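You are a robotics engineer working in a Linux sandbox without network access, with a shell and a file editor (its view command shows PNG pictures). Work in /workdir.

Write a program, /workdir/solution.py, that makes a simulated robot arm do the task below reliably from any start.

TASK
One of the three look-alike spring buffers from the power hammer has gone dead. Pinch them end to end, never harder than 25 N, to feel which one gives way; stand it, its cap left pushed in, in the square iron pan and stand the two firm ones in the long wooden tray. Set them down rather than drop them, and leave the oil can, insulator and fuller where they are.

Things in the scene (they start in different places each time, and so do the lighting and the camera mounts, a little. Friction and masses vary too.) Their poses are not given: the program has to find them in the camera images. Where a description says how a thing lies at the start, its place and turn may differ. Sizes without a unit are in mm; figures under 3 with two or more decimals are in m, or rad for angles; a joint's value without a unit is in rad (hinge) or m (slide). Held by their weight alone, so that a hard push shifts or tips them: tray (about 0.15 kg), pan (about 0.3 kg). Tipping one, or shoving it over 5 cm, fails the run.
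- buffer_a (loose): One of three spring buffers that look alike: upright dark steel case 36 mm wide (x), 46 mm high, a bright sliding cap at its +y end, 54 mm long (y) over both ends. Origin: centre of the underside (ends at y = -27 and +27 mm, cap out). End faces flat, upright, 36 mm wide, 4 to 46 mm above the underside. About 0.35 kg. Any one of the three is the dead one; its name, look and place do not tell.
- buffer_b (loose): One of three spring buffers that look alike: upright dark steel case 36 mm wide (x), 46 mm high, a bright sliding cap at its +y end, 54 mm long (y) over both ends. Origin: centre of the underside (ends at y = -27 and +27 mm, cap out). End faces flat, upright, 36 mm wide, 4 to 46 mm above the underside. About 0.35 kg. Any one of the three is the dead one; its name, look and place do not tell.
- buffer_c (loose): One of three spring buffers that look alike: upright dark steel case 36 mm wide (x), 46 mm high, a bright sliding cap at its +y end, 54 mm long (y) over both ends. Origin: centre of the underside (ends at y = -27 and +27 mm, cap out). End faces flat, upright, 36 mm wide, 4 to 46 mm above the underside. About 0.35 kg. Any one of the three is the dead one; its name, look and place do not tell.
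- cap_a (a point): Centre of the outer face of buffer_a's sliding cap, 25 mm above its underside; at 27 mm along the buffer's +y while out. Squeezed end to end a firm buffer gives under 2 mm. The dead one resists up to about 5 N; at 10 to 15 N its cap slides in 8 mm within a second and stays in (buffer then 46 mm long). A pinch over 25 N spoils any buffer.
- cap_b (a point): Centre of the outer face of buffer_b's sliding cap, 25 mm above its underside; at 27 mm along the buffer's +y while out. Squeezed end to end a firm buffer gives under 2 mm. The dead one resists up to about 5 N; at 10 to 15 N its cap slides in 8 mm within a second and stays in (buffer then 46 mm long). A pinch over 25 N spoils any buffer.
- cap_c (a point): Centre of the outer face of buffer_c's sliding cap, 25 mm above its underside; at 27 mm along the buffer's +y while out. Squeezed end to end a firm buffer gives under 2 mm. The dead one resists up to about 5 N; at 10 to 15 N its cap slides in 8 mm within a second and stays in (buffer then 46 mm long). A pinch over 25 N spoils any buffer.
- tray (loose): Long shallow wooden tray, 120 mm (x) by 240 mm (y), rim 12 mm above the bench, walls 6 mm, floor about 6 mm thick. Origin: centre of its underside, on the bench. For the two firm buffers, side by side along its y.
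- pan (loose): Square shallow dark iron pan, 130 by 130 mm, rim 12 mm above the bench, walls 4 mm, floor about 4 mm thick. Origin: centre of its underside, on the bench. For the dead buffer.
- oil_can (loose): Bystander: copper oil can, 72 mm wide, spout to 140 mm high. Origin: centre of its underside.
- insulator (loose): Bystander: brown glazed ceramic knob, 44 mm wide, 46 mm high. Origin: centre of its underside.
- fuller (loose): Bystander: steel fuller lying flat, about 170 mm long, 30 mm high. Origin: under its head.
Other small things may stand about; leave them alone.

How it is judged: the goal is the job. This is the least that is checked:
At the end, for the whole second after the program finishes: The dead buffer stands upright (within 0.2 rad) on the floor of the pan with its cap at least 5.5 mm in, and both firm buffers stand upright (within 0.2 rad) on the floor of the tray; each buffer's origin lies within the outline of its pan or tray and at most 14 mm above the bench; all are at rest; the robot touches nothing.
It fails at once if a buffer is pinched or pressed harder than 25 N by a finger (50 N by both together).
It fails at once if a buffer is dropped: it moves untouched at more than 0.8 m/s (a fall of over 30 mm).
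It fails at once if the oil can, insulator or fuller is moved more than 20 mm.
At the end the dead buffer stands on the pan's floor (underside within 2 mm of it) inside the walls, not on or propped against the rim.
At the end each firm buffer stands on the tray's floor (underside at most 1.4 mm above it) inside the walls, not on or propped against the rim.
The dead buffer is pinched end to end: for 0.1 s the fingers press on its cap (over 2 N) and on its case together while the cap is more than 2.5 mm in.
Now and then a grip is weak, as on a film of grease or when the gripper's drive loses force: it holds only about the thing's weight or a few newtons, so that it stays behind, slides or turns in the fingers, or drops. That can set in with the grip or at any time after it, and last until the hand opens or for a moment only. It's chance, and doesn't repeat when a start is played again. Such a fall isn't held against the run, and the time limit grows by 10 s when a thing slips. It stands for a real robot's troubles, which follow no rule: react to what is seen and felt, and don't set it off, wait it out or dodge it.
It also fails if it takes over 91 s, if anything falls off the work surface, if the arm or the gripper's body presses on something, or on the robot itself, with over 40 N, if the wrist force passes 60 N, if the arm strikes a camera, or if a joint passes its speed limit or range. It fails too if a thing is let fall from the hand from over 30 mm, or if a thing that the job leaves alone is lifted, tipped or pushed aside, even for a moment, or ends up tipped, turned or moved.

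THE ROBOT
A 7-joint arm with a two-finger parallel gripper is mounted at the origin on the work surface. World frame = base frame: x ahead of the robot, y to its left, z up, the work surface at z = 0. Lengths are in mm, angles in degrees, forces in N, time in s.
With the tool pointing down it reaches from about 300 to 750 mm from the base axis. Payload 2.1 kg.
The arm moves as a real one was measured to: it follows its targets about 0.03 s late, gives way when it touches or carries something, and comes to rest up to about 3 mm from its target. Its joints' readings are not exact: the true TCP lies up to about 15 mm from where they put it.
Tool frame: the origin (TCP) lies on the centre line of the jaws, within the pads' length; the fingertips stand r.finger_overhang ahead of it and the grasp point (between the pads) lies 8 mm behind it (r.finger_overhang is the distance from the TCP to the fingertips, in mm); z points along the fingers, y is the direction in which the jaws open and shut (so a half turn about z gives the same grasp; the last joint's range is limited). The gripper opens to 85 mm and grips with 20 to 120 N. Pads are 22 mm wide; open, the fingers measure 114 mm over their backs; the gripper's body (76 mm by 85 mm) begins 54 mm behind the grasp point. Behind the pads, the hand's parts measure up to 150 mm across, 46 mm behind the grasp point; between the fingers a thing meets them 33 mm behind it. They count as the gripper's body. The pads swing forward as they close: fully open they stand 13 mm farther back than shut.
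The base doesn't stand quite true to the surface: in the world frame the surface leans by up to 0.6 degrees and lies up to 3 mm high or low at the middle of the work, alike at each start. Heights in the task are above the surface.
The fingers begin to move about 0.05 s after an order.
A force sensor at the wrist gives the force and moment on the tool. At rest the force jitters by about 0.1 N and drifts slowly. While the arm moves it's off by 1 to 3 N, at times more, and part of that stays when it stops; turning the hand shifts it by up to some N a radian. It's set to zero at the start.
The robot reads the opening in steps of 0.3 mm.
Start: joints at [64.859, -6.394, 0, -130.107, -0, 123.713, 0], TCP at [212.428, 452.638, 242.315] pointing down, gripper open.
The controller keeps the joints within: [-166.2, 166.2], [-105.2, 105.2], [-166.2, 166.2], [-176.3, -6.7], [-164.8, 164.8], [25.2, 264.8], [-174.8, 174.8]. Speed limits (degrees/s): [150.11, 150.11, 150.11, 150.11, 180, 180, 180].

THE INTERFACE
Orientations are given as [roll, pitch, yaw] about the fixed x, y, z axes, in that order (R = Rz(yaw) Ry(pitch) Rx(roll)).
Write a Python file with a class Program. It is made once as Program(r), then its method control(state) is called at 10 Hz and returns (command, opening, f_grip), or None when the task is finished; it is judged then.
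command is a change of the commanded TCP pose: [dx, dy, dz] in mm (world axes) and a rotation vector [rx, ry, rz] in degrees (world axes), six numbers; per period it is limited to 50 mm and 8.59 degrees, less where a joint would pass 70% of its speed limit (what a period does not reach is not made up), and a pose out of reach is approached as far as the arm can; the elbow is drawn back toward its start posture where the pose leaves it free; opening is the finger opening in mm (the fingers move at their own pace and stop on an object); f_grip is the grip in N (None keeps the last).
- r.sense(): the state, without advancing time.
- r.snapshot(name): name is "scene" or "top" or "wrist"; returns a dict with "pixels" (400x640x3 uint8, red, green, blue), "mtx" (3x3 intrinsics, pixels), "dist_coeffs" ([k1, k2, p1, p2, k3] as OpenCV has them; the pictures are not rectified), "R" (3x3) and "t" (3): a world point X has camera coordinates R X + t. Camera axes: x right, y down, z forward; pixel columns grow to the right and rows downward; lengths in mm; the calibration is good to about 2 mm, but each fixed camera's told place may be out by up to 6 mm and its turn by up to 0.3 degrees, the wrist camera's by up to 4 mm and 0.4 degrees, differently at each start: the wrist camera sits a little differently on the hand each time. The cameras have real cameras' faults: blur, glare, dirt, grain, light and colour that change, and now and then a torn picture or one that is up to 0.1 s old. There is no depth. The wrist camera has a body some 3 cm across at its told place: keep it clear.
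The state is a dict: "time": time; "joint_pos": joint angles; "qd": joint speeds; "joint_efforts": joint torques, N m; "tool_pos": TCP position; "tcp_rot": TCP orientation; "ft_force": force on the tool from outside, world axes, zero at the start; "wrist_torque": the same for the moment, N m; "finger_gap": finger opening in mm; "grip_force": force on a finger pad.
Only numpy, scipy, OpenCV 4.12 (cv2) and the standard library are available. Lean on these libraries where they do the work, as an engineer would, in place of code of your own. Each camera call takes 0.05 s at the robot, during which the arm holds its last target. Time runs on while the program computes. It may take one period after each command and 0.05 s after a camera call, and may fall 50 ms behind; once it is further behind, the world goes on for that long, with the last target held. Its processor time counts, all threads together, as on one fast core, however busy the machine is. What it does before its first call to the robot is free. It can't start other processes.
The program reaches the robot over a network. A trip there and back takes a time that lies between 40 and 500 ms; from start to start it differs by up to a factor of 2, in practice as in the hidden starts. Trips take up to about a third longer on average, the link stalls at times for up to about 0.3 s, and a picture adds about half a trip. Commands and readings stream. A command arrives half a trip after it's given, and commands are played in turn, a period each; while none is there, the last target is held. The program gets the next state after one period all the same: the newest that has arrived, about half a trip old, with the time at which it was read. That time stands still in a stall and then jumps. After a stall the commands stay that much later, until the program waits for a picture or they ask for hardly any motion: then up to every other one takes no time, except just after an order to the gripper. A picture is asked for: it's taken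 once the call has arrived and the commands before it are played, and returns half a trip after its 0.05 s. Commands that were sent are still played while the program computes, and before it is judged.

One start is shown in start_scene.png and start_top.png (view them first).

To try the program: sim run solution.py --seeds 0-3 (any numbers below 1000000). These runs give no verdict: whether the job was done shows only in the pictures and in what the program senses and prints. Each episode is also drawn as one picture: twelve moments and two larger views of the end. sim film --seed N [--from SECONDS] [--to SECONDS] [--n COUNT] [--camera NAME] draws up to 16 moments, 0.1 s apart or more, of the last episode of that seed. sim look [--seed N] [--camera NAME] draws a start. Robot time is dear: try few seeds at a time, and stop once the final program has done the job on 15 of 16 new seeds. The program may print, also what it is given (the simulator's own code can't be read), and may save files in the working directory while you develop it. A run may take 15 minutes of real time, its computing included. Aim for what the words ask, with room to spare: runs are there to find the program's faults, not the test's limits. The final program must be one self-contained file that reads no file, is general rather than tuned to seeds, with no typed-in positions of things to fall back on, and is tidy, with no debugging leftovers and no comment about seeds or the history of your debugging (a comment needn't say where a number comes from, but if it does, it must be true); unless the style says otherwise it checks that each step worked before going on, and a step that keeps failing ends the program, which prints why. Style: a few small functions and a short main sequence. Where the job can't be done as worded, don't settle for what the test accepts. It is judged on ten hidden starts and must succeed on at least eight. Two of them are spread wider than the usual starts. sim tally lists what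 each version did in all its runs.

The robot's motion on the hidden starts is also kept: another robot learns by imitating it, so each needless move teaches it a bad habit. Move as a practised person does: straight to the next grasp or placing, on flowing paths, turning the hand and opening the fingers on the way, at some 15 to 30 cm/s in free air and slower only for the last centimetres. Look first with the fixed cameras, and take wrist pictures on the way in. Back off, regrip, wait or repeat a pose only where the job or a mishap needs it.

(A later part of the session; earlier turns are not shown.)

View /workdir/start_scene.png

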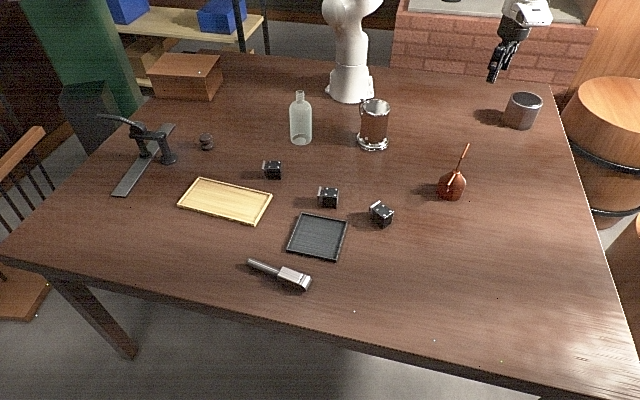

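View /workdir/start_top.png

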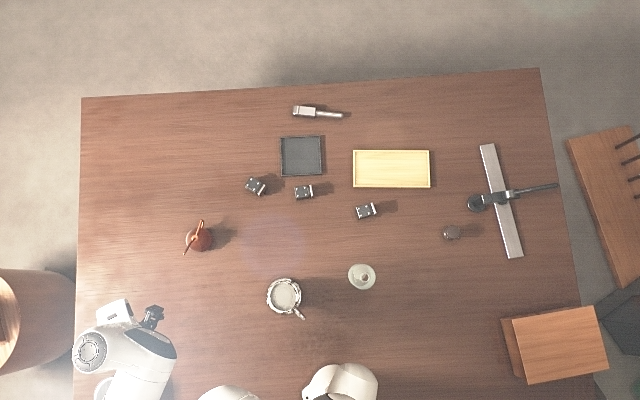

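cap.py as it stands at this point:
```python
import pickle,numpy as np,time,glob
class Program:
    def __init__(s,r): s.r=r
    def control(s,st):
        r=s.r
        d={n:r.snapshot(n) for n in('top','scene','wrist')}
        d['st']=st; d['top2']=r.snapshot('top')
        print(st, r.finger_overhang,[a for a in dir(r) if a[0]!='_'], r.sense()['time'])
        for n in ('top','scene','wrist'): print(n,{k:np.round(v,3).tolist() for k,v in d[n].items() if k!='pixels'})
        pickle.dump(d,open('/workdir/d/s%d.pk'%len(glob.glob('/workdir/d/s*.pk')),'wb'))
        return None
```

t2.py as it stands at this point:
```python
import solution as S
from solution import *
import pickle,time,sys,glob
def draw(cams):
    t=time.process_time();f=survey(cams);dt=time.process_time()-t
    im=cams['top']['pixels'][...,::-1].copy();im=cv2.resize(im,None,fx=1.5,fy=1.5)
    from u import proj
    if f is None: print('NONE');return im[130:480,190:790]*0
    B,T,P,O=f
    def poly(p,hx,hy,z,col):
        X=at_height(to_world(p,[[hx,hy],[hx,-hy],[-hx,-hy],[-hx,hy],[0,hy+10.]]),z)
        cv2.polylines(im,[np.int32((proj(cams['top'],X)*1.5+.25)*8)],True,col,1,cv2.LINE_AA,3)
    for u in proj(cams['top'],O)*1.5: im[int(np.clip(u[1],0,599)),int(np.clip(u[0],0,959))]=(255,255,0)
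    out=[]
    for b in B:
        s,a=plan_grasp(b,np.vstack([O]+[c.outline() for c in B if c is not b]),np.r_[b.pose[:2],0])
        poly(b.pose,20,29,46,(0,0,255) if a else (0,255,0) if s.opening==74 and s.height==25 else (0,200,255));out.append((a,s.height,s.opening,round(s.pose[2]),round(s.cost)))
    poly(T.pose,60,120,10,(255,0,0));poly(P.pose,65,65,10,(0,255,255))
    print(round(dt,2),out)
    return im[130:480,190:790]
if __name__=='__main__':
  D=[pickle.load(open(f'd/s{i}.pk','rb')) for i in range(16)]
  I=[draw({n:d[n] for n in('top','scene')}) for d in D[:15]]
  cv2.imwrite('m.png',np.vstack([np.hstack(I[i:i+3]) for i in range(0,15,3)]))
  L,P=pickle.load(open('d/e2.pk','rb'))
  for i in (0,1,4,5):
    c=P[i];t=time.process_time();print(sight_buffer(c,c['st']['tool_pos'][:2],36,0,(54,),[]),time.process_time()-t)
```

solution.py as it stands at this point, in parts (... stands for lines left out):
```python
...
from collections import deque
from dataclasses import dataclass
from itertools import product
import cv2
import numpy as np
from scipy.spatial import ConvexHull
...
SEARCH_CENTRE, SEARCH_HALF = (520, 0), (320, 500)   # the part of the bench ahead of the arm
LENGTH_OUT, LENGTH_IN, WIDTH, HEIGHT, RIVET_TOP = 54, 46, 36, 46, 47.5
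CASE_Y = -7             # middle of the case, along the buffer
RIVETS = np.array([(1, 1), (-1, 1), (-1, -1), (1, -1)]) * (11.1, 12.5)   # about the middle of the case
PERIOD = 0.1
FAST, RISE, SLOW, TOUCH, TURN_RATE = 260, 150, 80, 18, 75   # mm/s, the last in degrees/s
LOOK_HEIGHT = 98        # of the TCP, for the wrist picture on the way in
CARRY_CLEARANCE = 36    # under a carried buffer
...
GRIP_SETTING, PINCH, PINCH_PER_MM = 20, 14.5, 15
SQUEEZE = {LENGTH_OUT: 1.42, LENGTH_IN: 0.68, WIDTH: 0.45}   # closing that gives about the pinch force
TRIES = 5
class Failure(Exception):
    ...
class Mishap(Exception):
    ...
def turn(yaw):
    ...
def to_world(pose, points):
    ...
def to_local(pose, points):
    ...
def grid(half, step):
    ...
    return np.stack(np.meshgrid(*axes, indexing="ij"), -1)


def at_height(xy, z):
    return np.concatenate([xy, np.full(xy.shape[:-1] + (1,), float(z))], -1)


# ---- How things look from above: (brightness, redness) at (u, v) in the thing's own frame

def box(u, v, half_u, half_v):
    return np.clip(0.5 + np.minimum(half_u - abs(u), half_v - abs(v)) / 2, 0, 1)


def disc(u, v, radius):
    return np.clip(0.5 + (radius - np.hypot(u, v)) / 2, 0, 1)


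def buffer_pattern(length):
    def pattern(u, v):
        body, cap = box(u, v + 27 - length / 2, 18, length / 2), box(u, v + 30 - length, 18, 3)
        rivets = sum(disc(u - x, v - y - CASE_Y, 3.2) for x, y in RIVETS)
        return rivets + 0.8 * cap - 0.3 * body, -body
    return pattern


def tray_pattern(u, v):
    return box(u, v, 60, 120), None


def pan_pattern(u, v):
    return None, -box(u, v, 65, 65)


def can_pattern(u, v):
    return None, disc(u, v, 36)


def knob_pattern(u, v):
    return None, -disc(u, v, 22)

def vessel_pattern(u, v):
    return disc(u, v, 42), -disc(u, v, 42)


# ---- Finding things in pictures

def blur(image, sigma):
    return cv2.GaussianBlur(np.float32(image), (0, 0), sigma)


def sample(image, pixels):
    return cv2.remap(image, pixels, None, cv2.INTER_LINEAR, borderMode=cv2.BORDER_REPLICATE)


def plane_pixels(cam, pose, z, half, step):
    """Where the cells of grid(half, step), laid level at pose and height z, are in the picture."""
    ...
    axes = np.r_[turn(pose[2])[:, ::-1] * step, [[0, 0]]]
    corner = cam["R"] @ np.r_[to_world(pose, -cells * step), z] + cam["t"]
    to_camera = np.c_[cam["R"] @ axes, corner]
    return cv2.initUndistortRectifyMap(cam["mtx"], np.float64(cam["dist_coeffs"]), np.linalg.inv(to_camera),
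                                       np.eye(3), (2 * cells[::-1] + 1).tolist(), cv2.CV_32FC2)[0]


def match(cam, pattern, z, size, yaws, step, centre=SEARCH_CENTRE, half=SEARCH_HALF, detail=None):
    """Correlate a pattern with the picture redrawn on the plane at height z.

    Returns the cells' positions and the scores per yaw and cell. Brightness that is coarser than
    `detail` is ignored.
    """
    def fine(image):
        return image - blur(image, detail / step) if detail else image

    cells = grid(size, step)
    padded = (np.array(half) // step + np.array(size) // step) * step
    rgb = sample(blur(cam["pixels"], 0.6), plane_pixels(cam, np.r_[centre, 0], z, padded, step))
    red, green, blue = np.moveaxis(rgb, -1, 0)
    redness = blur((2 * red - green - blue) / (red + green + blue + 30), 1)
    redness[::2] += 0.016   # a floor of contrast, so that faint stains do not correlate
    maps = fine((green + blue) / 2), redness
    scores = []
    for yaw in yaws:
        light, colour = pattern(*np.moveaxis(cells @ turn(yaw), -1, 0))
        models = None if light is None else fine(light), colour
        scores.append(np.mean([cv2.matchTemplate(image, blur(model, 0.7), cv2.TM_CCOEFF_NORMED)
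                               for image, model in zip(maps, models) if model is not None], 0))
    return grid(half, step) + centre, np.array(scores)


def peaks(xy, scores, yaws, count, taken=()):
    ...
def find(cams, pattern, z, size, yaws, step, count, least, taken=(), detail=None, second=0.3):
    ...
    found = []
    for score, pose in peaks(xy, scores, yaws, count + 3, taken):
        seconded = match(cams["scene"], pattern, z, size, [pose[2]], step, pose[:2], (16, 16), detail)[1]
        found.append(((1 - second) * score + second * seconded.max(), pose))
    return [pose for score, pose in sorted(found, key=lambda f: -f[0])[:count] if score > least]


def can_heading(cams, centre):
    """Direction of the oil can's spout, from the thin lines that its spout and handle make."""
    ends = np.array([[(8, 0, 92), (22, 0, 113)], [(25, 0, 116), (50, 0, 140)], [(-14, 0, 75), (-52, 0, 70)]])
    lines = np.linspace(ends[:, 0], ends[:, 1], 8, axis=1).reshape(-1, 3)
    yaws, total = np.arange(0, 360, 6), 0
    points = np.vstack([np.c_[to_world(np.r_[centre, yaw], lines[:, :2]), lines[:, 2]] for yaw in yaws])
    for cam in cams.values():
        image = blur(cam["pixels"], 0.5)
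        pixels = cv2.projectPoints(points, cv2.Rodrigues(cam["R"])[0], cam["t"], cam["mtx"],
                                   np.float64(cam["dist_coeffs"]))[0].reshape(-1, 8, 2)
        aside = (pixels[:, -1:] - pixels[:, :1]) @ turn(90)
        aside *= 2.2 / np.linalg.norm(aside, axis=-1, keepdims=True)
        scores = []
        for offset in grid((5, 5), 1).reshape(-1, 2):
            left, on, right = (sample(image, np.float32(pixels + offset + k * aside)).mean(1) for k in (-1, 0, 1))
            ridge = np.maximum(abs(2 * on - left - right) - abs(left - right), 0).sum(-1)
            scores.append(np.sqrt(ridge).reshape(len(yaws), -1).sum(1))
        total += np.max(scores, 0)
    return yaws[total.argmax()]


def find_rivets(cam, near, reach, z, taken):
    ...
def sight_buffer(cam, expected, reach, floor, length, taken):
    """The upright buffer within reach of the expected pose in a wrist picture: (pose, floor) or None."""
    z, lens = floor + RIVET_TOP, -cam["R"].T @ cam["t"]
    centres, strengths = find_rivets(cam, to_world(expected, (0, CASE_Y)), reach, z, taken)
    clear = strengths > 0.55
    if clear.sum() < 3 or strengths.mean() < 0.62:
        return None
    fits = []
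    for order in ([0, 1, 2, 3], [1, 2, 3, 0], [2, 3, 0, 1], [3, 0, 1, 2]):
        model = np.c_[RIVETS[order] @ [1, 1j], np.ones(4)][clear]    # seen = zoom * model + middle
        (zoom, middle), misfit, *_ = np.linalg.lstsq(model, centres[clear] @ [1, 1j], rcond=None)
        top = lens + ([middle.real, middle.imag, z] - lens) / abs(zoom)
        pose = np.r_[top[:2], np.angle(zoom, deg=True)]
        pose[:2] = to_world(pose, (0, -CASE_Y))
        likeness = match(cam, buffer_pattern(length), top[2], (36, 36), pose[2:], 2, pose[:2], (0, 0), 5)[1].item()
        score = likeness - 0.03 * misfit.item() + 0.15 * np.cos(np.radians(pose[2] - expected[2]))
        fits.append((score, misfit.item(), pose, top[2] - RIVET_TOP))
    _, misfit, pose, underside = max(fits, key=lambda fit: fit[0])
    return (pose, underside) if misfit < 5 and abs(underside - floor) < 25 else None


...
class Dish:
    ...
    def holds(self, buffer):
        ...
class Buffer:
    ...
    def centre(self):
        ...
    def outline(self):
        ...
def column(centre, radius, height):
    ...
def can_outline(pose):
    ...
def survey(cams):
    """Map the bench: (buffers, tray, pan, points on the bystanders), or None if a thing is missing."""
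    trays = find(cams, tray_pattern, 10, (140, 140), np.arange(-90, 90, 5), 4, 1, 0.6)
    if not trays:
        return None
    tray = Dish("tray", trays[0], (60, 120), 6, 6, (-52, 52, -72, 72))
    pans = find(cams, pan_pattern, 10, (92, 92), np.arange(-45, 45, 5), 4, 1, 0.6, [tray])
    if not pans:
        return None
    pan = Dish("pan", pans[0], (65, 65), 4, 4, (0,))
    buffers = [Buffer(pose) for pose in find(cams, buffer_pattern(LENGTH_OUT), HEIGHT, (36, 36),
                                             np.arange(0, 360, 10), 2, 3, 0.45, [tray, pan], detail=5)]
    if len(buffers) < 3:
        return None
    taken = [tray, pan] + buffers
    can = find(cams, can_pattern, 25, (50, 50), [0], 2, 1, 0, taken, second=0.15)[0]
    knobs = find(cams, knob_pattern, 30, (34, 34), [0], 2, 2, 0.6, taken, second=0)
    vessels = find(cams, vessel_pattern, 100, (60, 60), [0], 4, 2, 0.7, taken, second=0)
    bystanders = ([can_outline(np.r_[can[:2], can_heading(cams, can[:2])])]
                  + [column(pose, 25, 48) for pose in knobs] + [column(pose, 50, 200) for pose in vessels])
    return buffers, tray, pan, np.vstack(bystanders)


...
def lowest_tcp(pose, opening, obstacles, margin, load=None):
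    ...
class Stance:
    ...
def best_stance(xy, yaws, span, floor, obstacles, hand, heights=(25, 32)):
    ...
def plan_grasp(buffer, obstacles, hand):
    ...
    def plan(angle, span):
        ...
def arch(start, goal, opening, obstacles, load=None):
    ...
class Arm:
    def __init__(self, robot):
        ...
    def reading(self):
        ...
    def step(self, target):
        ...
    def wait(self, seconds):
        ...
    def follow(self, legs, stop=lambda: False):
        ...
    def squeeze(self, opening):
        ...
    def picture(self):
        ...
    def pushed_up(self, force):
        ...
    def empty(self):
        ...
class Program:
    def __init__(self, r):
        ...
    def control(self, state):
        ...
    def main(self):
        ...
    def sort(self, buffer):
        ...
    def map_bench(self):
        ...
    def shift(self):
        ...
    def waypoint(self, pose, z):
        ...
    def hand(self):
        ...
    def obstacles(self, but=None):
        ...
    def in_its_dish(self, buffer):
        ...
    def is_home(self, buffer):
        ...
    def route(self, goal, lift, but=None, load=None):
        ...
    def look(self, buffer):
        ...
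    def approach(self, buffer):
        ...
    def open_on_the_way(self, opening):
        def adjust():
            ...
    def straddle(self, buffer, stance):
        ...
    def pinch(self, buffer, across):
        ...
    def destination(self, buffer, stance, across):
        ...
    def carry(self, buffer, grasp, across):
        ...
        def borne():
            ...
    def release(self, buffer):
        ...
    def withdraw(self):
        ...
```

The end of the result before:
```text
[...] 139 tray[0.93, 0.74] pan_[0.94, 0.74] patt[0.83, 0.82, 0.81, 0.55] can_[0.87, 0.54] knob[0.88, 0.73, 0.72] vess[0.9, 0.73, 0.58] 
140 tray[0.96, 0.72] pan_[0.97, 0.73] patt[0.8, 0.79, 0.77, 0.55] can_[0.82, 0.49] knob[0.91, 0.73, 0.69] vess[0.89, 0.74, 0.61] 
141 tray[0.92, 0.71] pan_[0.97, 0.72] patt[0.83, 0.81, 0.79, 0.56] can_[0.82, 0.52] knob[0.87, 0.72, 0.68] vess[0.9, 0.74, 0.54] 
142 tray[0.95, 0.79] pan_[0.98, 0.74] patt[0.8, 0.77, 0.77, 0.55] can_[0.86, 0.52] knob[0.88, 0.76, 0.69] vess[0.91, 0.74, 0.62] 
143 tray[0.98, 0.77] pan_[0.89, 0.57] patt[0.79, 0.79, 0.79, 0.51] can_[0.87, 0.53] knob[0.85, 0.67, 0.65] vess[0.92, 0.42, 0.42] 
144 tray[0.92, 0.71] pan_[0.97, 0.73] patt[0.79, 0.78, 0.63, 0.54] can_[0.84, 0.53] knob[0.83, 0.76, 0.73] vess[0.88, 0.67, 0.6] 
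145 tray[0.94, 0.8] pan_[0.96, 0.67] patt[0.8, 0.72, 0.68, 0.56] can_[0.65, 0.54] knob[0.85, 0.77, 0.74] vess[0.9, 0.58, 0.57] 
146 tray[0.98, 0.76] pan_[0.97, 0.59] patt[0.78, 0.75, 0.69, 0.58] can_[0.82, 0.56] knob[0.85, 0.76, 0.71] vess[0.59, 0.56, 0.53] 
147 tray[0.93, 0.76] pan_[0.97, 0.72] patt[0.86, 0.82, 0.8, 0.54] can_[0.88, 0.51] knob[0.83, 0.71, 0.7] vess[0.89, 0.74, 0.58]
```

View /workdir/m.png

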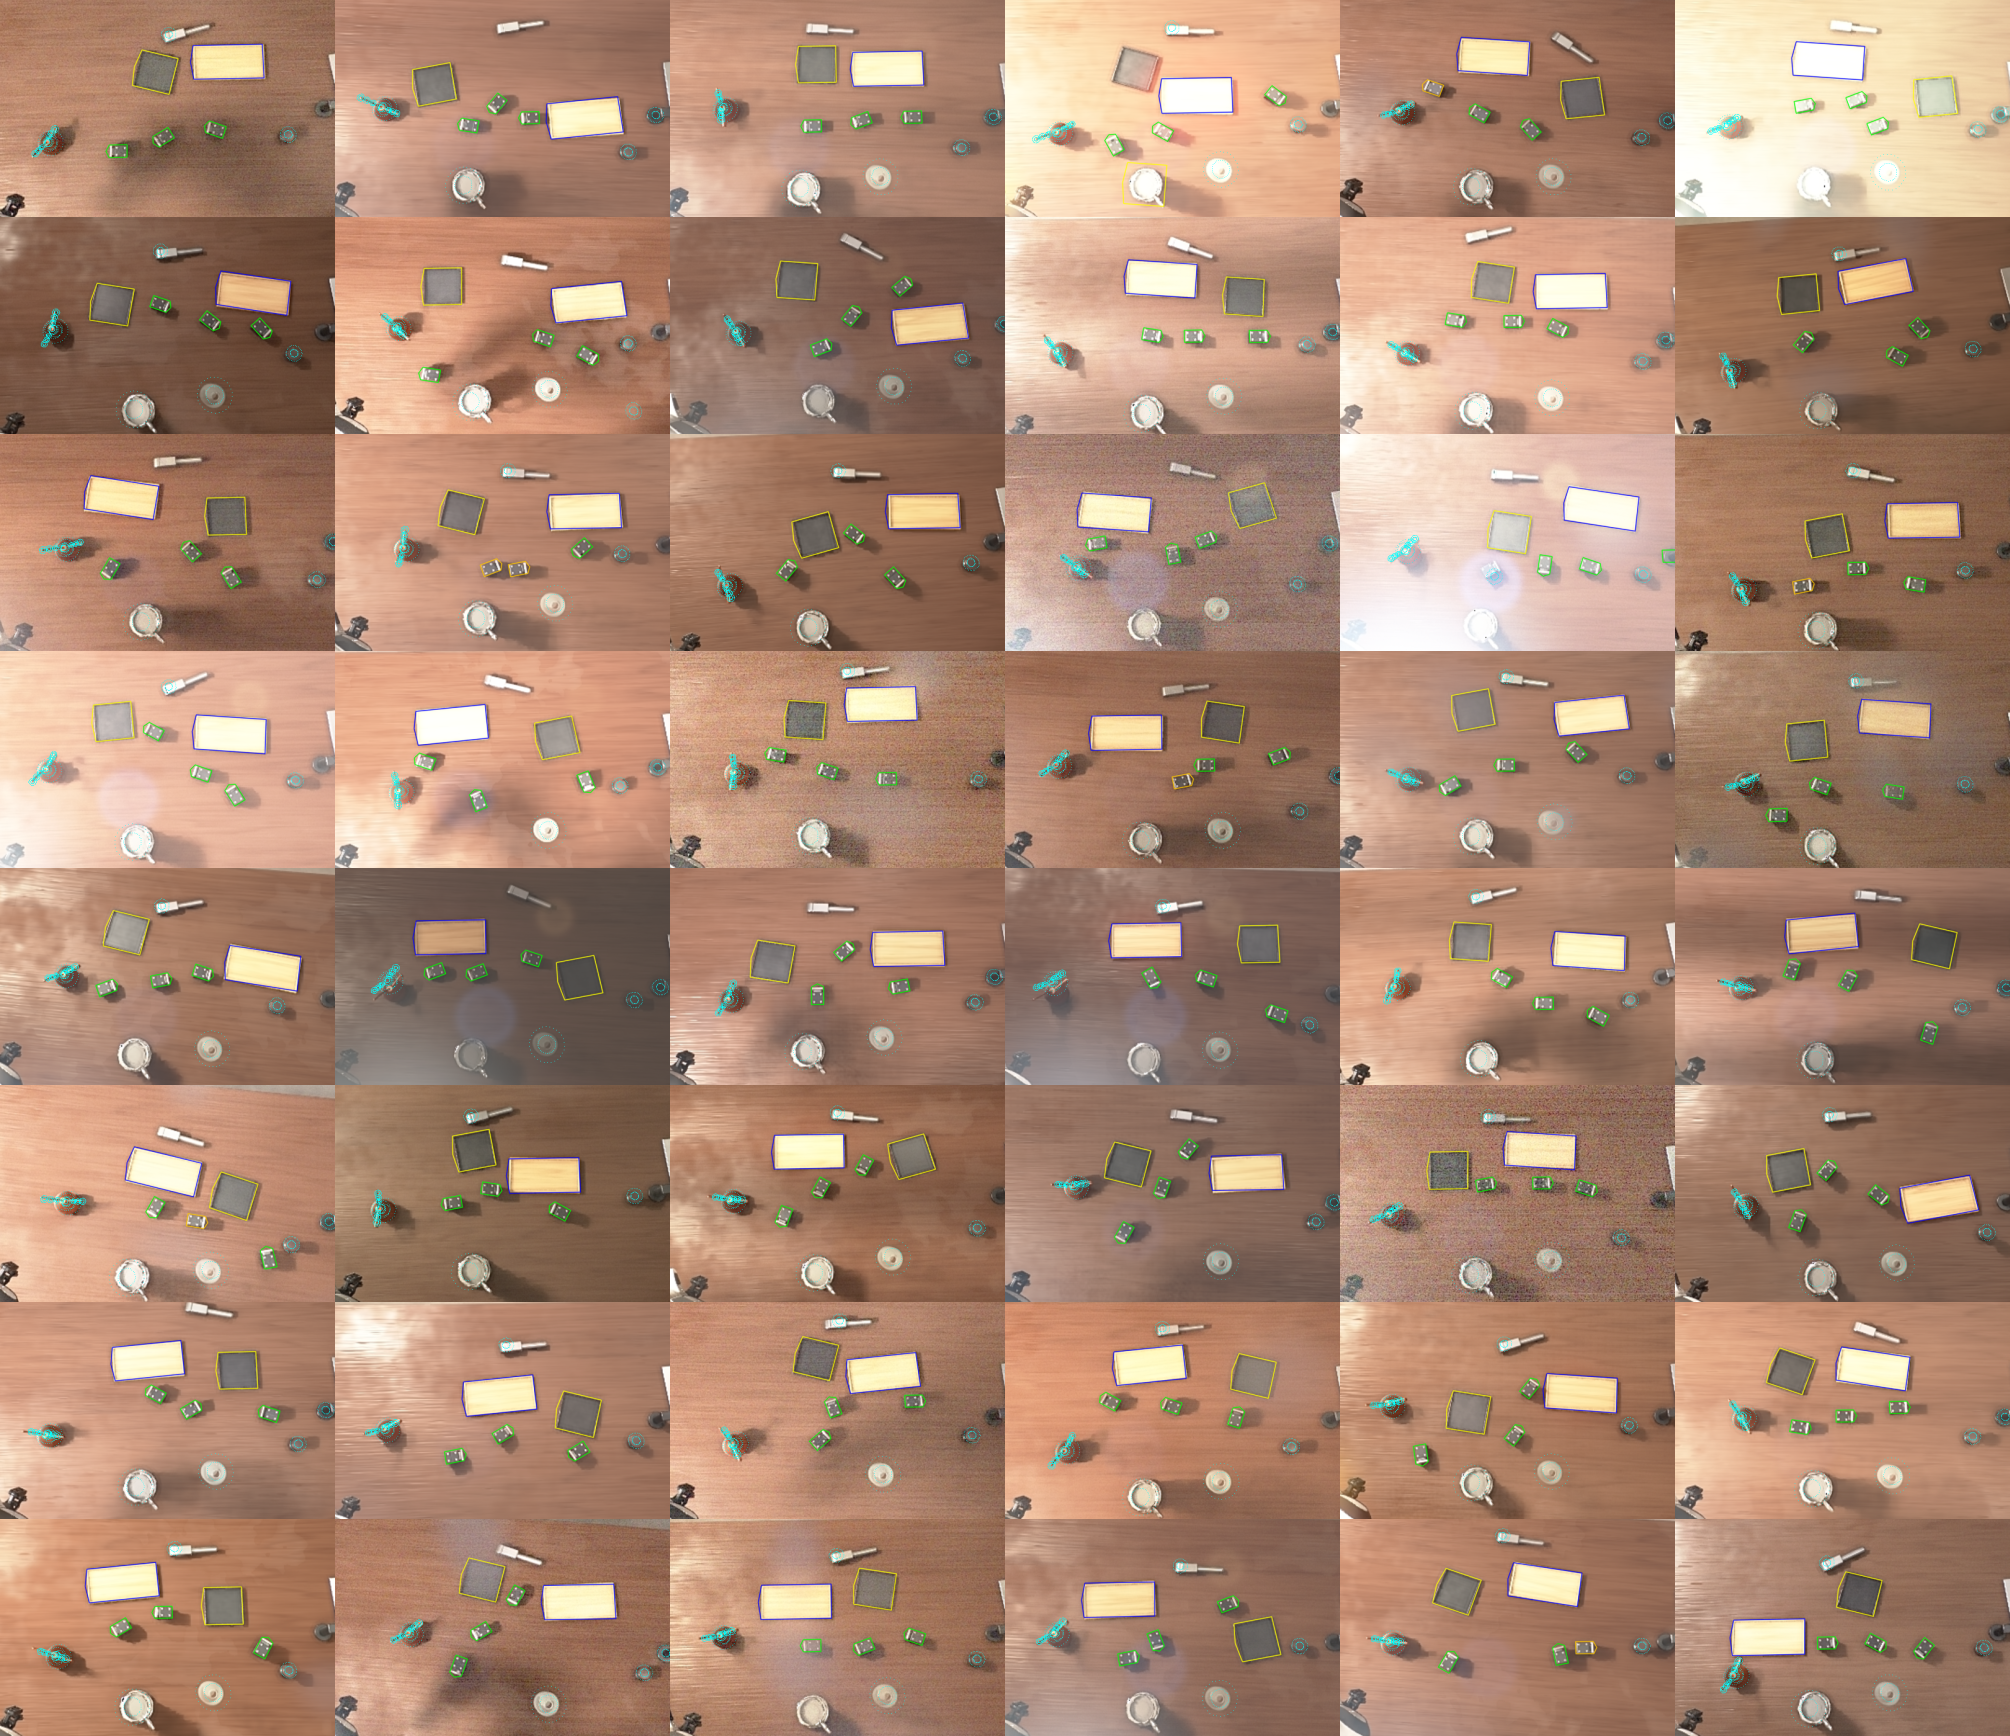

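```bash
cd /workdir; sim run cap.py --seeds 103,116,125,127 | grep seed; cat > t6.py <<'E'
import solution as S,pickle,cv2,numpy as np,glob
from t2 import draw
def f(cams,pattern,z,size,yaws,step,count,least,taken=(),detail=None,second=0.3):
    xy, scores = S.match(cams["top"], pattern, z, size, yaws, step, detail=detail)
    o=[(round(float(s),2),round(float(S.match(cams["scene"], pattern, z, size, [p[2]], step, p[:2], (16, 16), detail)[1].max()),2)) for s,p in S.peaks(xy, scores, yaws, count + 4, taken)]
    if pattern.__name__[:3] in('pan','pat','can','ves'): print('  ',pattern.__name__[:4],o)
    return _f(cams,pattern,z,size,yaws,step,count,least,taken,detail,second)
_f=S.find;S.find=f
D=[pickle.load(open(f'd/s{i}.pk','rb')) for i in [16,17,18,19,12,0]]
I=[draw({n:d[n] for n in('top','scene')}) for d in D]
cv2.imwrite('m.png',np.vstack([np.hstack(I[i:i+3]) for i in range(0,6,3)]))
E
sed -i 's/disc(u, v, 42), -disc(u, v, 42)/disc(u, v, 45), -disc(u, v, 45)/' solution.py; ls d; python3 t6.py
```

View /workdir/m.png

```text
seed 103: ran (2.16 s)
seed 116: ran (1.89 s)
seed 125: ran (1.86 s)
seed 127: ran (2.01 s)
e1.pk
e2.pk
e3.pk
s0.pk
s1.pk
s10.pk
s11.pk
s12.pk
s13.pk
s14.pk
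s15.pk
s16.pk
s17.pk
s18.pk
s19.pk
s2.pk
s3.pk
s4.pk
s5.pk
s6.pk
s7.pk
s8.pk
s9.pk
   pan_ [(0.95, 0.97), (0.59, 0.47), (0.56, 0.35), (0.48, 0.51), (0.47, 0.39)]
   patt [(0.77, 0.73), (0.69, 0.71), (0.66, 0.7), (0.55, 0.1), (0.52, 0.38), (0.52, 0.46), (0.45, 0.18)]
   can_ [(0.58, 0.82), (0.53, 0.41), (0.52, 0.51), (0.47, 0.45), (0.47, 0.37)]
   vess [(0.8, 0.68), (0.5, 0.42), (0.49, 0.17), (0.42, 0.31), (0.41, 0.39), (0.37, 0.02)]
2.16 [(False, 25, 74, -10, 17), (False, 25, 74, 20, 33), (False, 25, 74, 30, 54)]
   pan_ [(0.87, 0.92), (0.75, 0.34), (0.55, -0.2), (0.5, 0.52), (0.5, 0.38)]
   patt [(0.83, 0.63), (0.78, 0.63), (0.78, 0.67), (0.56, 0.52), (0.55, 0.08), (0.52, 0.26), (0.38, 0.34)]
   can_ [(0.89, 0.68), (0.52, 0.44), (0.51, 0.48), (0.48, 0.46), (0.47, 0.32)]
   vess [(0.84, 0.64), (0.82, 0.28), (0.59, 0.3), (0.45, 0.29), (0.45, 0.07), (0.43, 0.28)]
2.15 [(False, 25, 74, -40, 66), (False, 25, 74, -60, 135), (False, 25, 74, -30, 65)]
   pan_ [(0.88, 0.97), (0.56, 0.38), (0.55, 0.5), (0.54, 0.43), (0.52, 0.34)]
   patt [(0.69, 0.71), (0.69, 0.69), (0.52, 0.08), (0.51, 0.4), (0.5, 0.43), (0.5, 0.43), (0.44, 0.16)]
   can_ [(0.52, 0.43), (0.48, 0.46), (0.45, 0.38), (0.44, 0.36), (0.44, 0.28)]
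   vess [(0.54, 0.3), (0.45, -0.06), (0.39, 0.34), (0.38, 0.11), (0.38, 0.28), (0.37, 0.27)]
2.16 [(False, 25, 74, -10, 22), (False, 32, 74, -90, 3312), (False, 25, 74, -50, 80)]
   pan_ [(0.96, 0.96), (0.5, 0.55), (0.49, 0.36), (0.47, 0.42), (0.47, -0.04)]
   patt [(0.76, 0.59), (0.73, 0.63), (0.69, 0.66), (0.6, 0.3), (0.58, 0.49), (0.53, 0.37), (0.52, 0.28)]
   can_ [(0.57, 0.23), (0.52, 0.32), (0.49, 0.14), (0.46, 0.16), (0.46, 0.2)]
   vess [(0.81, 0.47), (0.52, 0.08), (0.5, 0.36), (0.48, 0.15), (0.43, 0.09), (0.42, -0.03)]
2.16 [(False, 25, 74, -20, 37), (False, 25, 74, -20, 37), (False, 25, 74, -60, 126)]
   pan_ [(0.92, 0.96), (0.55, 0.52), (0.51, 0.35), (0.5, 0.49), (0.49, 0.53)]
   patt [(0.67, 0.68), (0.65, 0.69), (0.54, 0.27), (0.54, 0.04), (0.52, 0.66), (0.51, 0.36), (0.4, 0.0)]
   can_ [(0.7, 0.71), (0.56, 0.44), (0.54, 0.17), (0.52, 0.24), (0.5, 0.33)]
   vess [(0.66, 0.68), (0.56, 0.35), (0.5, 0.25), (0.46, 0.13), (0.43, 0.45), (0.42, 0.27)]
2.16 [(False, 25, 74, 10, 35), (False, 25, 74, -10, 17), (False, 25, 74, -10, 24)]
   pan_ [(0.98, 0.96), (0.72, 0.46), (0.69, 0.08), (0.69, 0.5), (0.68, 0.5)]
   patt [(0.81, 0.52), (0.8, 0.67), (0.65, 0.73), (0.56, 0.53), (0.54, 0.34), (0.53, 0.11), (0.39, 0.22)]
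   can_ [(0.83, 0.67), (0.57, 0.33), (0.48, 0.43), (0.47, 0.34), (0.43, 0.34)]
   vess [(0.83, 0.6), (0.83, 0.15), (0.59, 0.01), (0.52, 0.36), (0.49, 0.08), (0.49, 0.03)]
2.19 [(False, 25, 74, -60, 105), (False, 25, 74, -20, 35), (False, 25, 74, -60, 125)]
```

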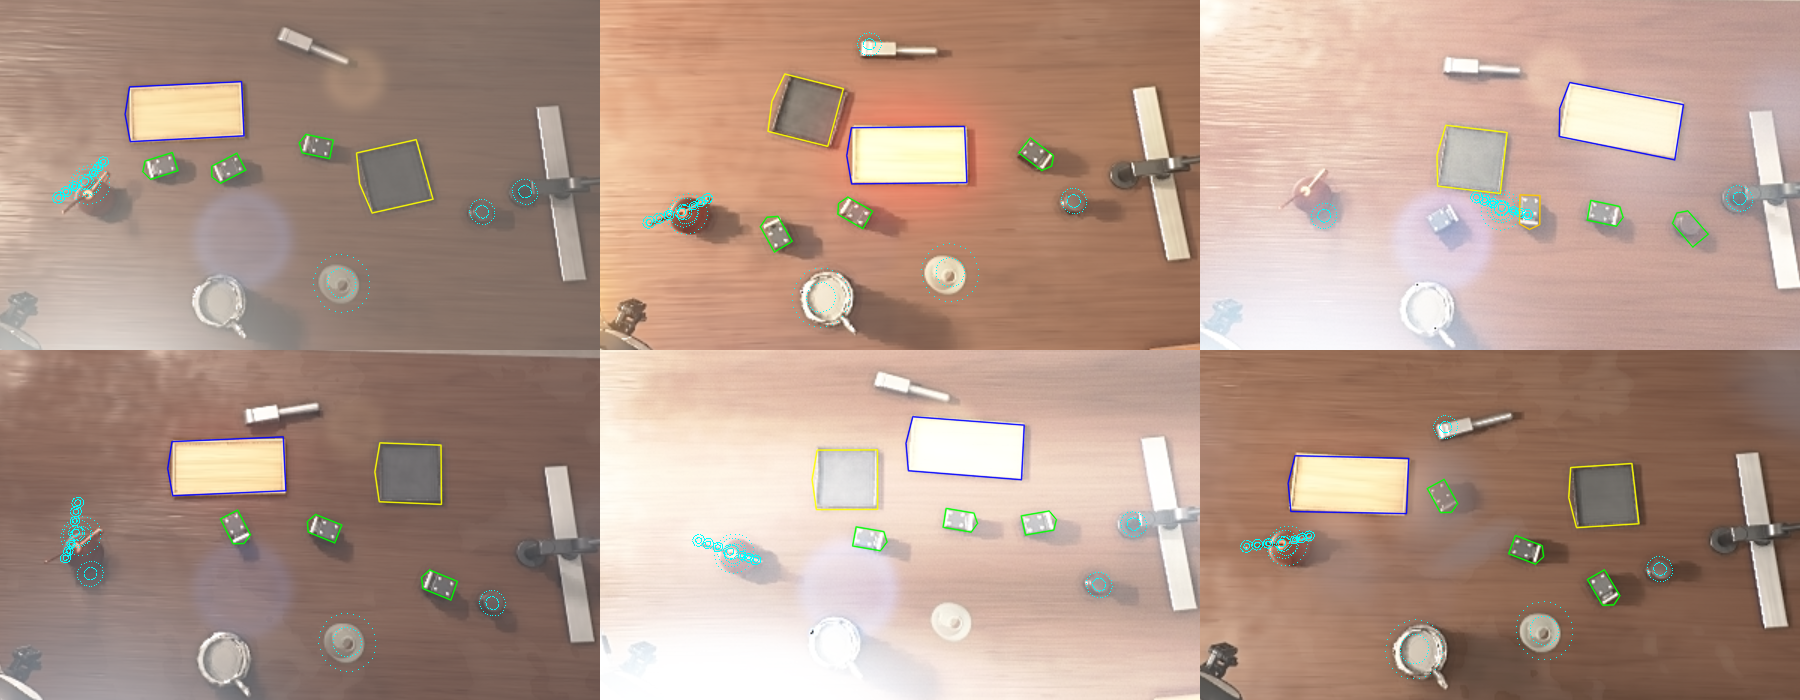

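```bash
cd /workdir; python3 - <<'E'
s=open('solution.py').read()
def rep(a,b):
    global s
    assert a in s,a
    s=s.replace(a,b)
def sub(a,b,new):
    global s
    i=s.index(a);j=s.index(b,i);s=s[:i]+new+s[j:]
sub("# ---- How things look","def box",'''# ---- How things look from above

def blur(image, sigma):
    return cv2.GaussianBlur(np.float32(image), (0, 0), sigma)


def brightness(rgb):
    return (rgb[..., 1] + rgb[..., 2]) / 2


def detail(rgb):
    return brightness(rgb) - blur(brightness(rgb), 2.5)


def greyness(rgb):
    grey = blur(2 * (brightness(rgb) - rgb[..., 0]) / (rgb.sum(-1) + 30), 1)
    grey[::2] += 0.016  # a floor of contrast, so that faint stains do not correlate
    return grey


def copperness(rgb):
    """Red in excess of the bench's own hue; shadows and glare hardly show in it."""
    hue = np.percentile(blur(rgb[..., 0], 4) / (blur(brightness(rgb), 4) + 1), 85)
    return blur(rgb[..., 0] - hue * brightness(rgb), 1)


''')
sub("def buffer_pattern","def sample",'''# A pattern lists (weight, feature, its expected value) at (u, v) in the thing's own frame.

def buffer_pattern(length):
    def pattern(u, v):
        body, cap = box(u, v + 27 - length / 2, 18, length / 2), box(u, v + 30 - length, 18, 3)
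        light = sum(disc(u - x, v - y - CASE_Y, 3.2) for x, y in RIVETS) + 0.8 * cap - 0.3 * body
        return [(0.7, detail, light - blur(light, 2.5)), (0.3, greyness, body)]
    return pattern


def tray_pattern(u, v):
    return [(1, brightness, box(u, v, 60, 120))]


def pan_pattern(u, v):
    return [(1, greyness, box(u, v, 65, 65))]


def can_pattern(u, v):
    return [(0.7, copperness, disc(u, v, 36)), (0.3, brightness, -disc(u, v, 36))]


def knob_pattern(u, v):
    return [(1, greyness, disc(u, v, 22))]


def vessel_pattern(u, v):
    return [(0.5, brightness, disc(u, v, 45)), (0.5, greyness, disc(u, v, 45))]


# ---- Finding things in pictures

''')
sub("def match(","def peaks",'''def match(cam, pattern, z, size, yaws, step, centre=SEARCH_CENTRE, half=SEARCH_HALF):
    """Correlate a pattern with the picture redrawn at height z: cell positions, scores per yaw and cell."""
    padded = (np.array(half) // step + np.array(size) // step) * step
    rgb = sample(blur(cam["pixels"], 0.6), plane_pixels(cam, np.r_[centre, 0], z, padded, step))
    models = [pattern(*np.moveaxis(grid(size, step) @ turn(yaw), -1, 0)) for yaw in yaws]
    maps = {feature: feature(rgb) for _, feature, _ in models[0]}
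    scores = [sum(weight * cv2.matchTemplate(maps[feature], blur(value, 0.7), cv2.TM_CCOEFF_NORMED)
                  for weight, feature, value in model) for model in models]
    return grid(half, step) + centre, np.array(scores)


''')
sub("def find(","def can_heading",'''def find(cams, pattern, z, size, yaws, step, count, least, taken=(), second=0.4):
    """Up to `count` poses scoring over `least` in the top camera, seconded by the scene camera."""
    xy, scores = match(cams["top"], pattern, z, size, yaws, step)
    if second:
        slack = np.ones((2 * (16 // step) + 1,) * 2)    # the two cameras disagree by this much
        others = [cv2.dilate(score, slack) for score in match(cams["scene"], pattern, z, size, yaws, step)[1]]
        scores = (1 - second) * scores + second * np.array(others)
    return [pose for score, pose in peaks(xy, scores, yaws, count, taken) if score > least]


''')
rep("[tray, pan], detail=5)","[tray, pan])");rep("(0, 0), 5)[1]","(0, 0))[1]");rep("taken, second=0.15)","taken, second=0.3)")
open('solution.py','w').write(s)
E
cat > t6.py <<'E'
import solution as S,pickle,cv2,numpy as np,glob,io,contextlib
from t2 import draw
_p=S.peaks;log=[]
def p(xy,sc,yaws,count,taken=()):
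    r=_p(xy,sc,yaws,count+1,taken);log.append([round(float(s),2) for s,_ in r]);return r[:count]
S.peaks=p
D=[pickle.load(open(f'd/s{i}.pk','rb')) for i in range(20)]
I=[]
for d in D:
    log.clear()
    with contextlib.redirect_stdout(io.StringIO()) as o: I.append(draw({n:d[n] for n in('top','scene')})[:,:500])
    print(o.getvalue()[:4],*log)
cv2.imwrite('m.png',np.vstack([np.hstack(I[i:i+4]) for i in range(0,20,4)]))
E
python3 t6.py
```

View /workdir/m.png

```text
1.73 [0.95, 0.79] [0.97, 0.62] [0.7, 0.67, 0.67, 0.44] [0.7, 0.44] [0.91, 0.74, 0.7] [0.83, 0.83, 0.59]
1.69 [0.95, 0.78] [0.97, 0.65] [0.7, 0.69, 0.67, 0.42] [0.77, 0.48] [0.86, 0.71, 0.69] [0.84, 0.8, 0.53]
1.68 [0.92, 0.74] [0.97, 0.61] [0.75, 0.71, 0.71, 0.45] [0.69, 0.5] [0.89, 0.75, 0.7] [0.82, 0.8, 0.55]
1.61 [0.89, 0.71] [0.95, 0.54] [0.68, 0.65, 0.58, 0.41] [0.66, 0.48] [0.89, 0.74, 0.65] [0.81, 0.58, 0.43]
1.68 [0.92, 0.74] [0.95, 0.6] [0.73, 0.72, 0.69, 0.43] [0.71, 0.55] [0.89, 0.74, 0.66] [0.84, 0.79, 0.46]
1.68 [0.91, 0.74] [0.97, 0.55] [0.68, 0.67, 0.65, 0.39] [0.67, 0.49] [0.9, 0.74, 0.7] [0.57, 0.51, 0.47]
1.6  [0.95, 0.76] [0.96, 0.59] [0.69, 0.69, 0.67, 0.45] [0.66, 0.51] [0.88, 0.76, 0.73] [0.84, 0.51, 0.49]
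1.71 [0.88, 0.71] [0.94, 0.62] [0.75, 0.68, 0.68, 0.41] [0.63, 0.52] [0.74, 0.73, 0.7] [0.84, 0.82, 0.5]
1.68 [0.93, 0.74] [0.97, 0.54] [0.74, 0.73, 0.72, 0.39] [0.61, 0.54] [0.91, 0.79, 0.75] [0.85, 0.53, 0.51]
1.62 [0.91, 0.74] [0.96, 0.58] [0.63, 0.6, 0.6, 0.36] [0.67, 0.51] [0.86, 0.72, 0.71] [0.83, 0.81, 0.53]
1.72 [0.96, 0.79] [0.97, 0.54] [0.64, 0.64, 0.64, 0.42] [0.69, 0.5] [0.89, 0.71, 0.68] [0.56, 0.42, 0.41]
1.69 [0.93, 0.75] [0.97, 0.64] [0.7, 0.69, 0.66, 0.4] [0.68, 0.47] [0.86, 0.68, 0.65] [0.83, 0.82, 0.56]
1.63 [0.85, 0.71] [0.94, 0.55] [0.65, 0.61, 0.57, 0.38] [0.71, 0.59] [0.78, 0.74, 0.72] [0.66, 0.55, 0.5]
1.12 [0.94, 0.75] [0.97, 0.59] [0.72, 0.72, 0.68, 0.43] [0.68, 0.45] [0.88, 0.73, 0.68] [0.81, 0.57, 0.47]
0.98 [0.96, 0.77] [0.97, 0.52] [0.74, 0.68, 0.65, 0.42] [0.64, 0.49] [0.92, 0.72, 0.68] [0.54, 0.54, 0.48]
1.05 [0.91, 0.72] [0.95, 0.54] [0.7, 0.67, 0.67, 0.41] [0.58, 0.47] [0.86, 0.76, 0.74] [0.82, 0.75, 0.57]
0.95 [0.93, 0.76] [0.96, 0.54] [0.72, 0.69, 0.68, 0.41] [0.56, 0.55] [0.76, 0.73, 0.69] [0.8, 0.5, 0.49]
1.0  [0.96, 0.79] [0.9, 0.59] [0.7, 0.69, 0.68, 0.44] [0.76, 0.6] [0.88, 0.75, 0.68] [0.84, 0.82, 0.59]
0.98 [0.97, 0.79] [0.92, 0.54] [0.68, 0.65, 0.58, 0.39] [0.47, 0.46] [0.8, 0.74, 0.72] [0.55, 0.45, 0.39]
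0.91 [0.86, 0.7] [0.96, 0.57] [0.7, 0.68, 0.67, 0.47] [0.47, 0.42] [0.81, 0.71, 0.71] [0.81, 0.51, 0.5]
```

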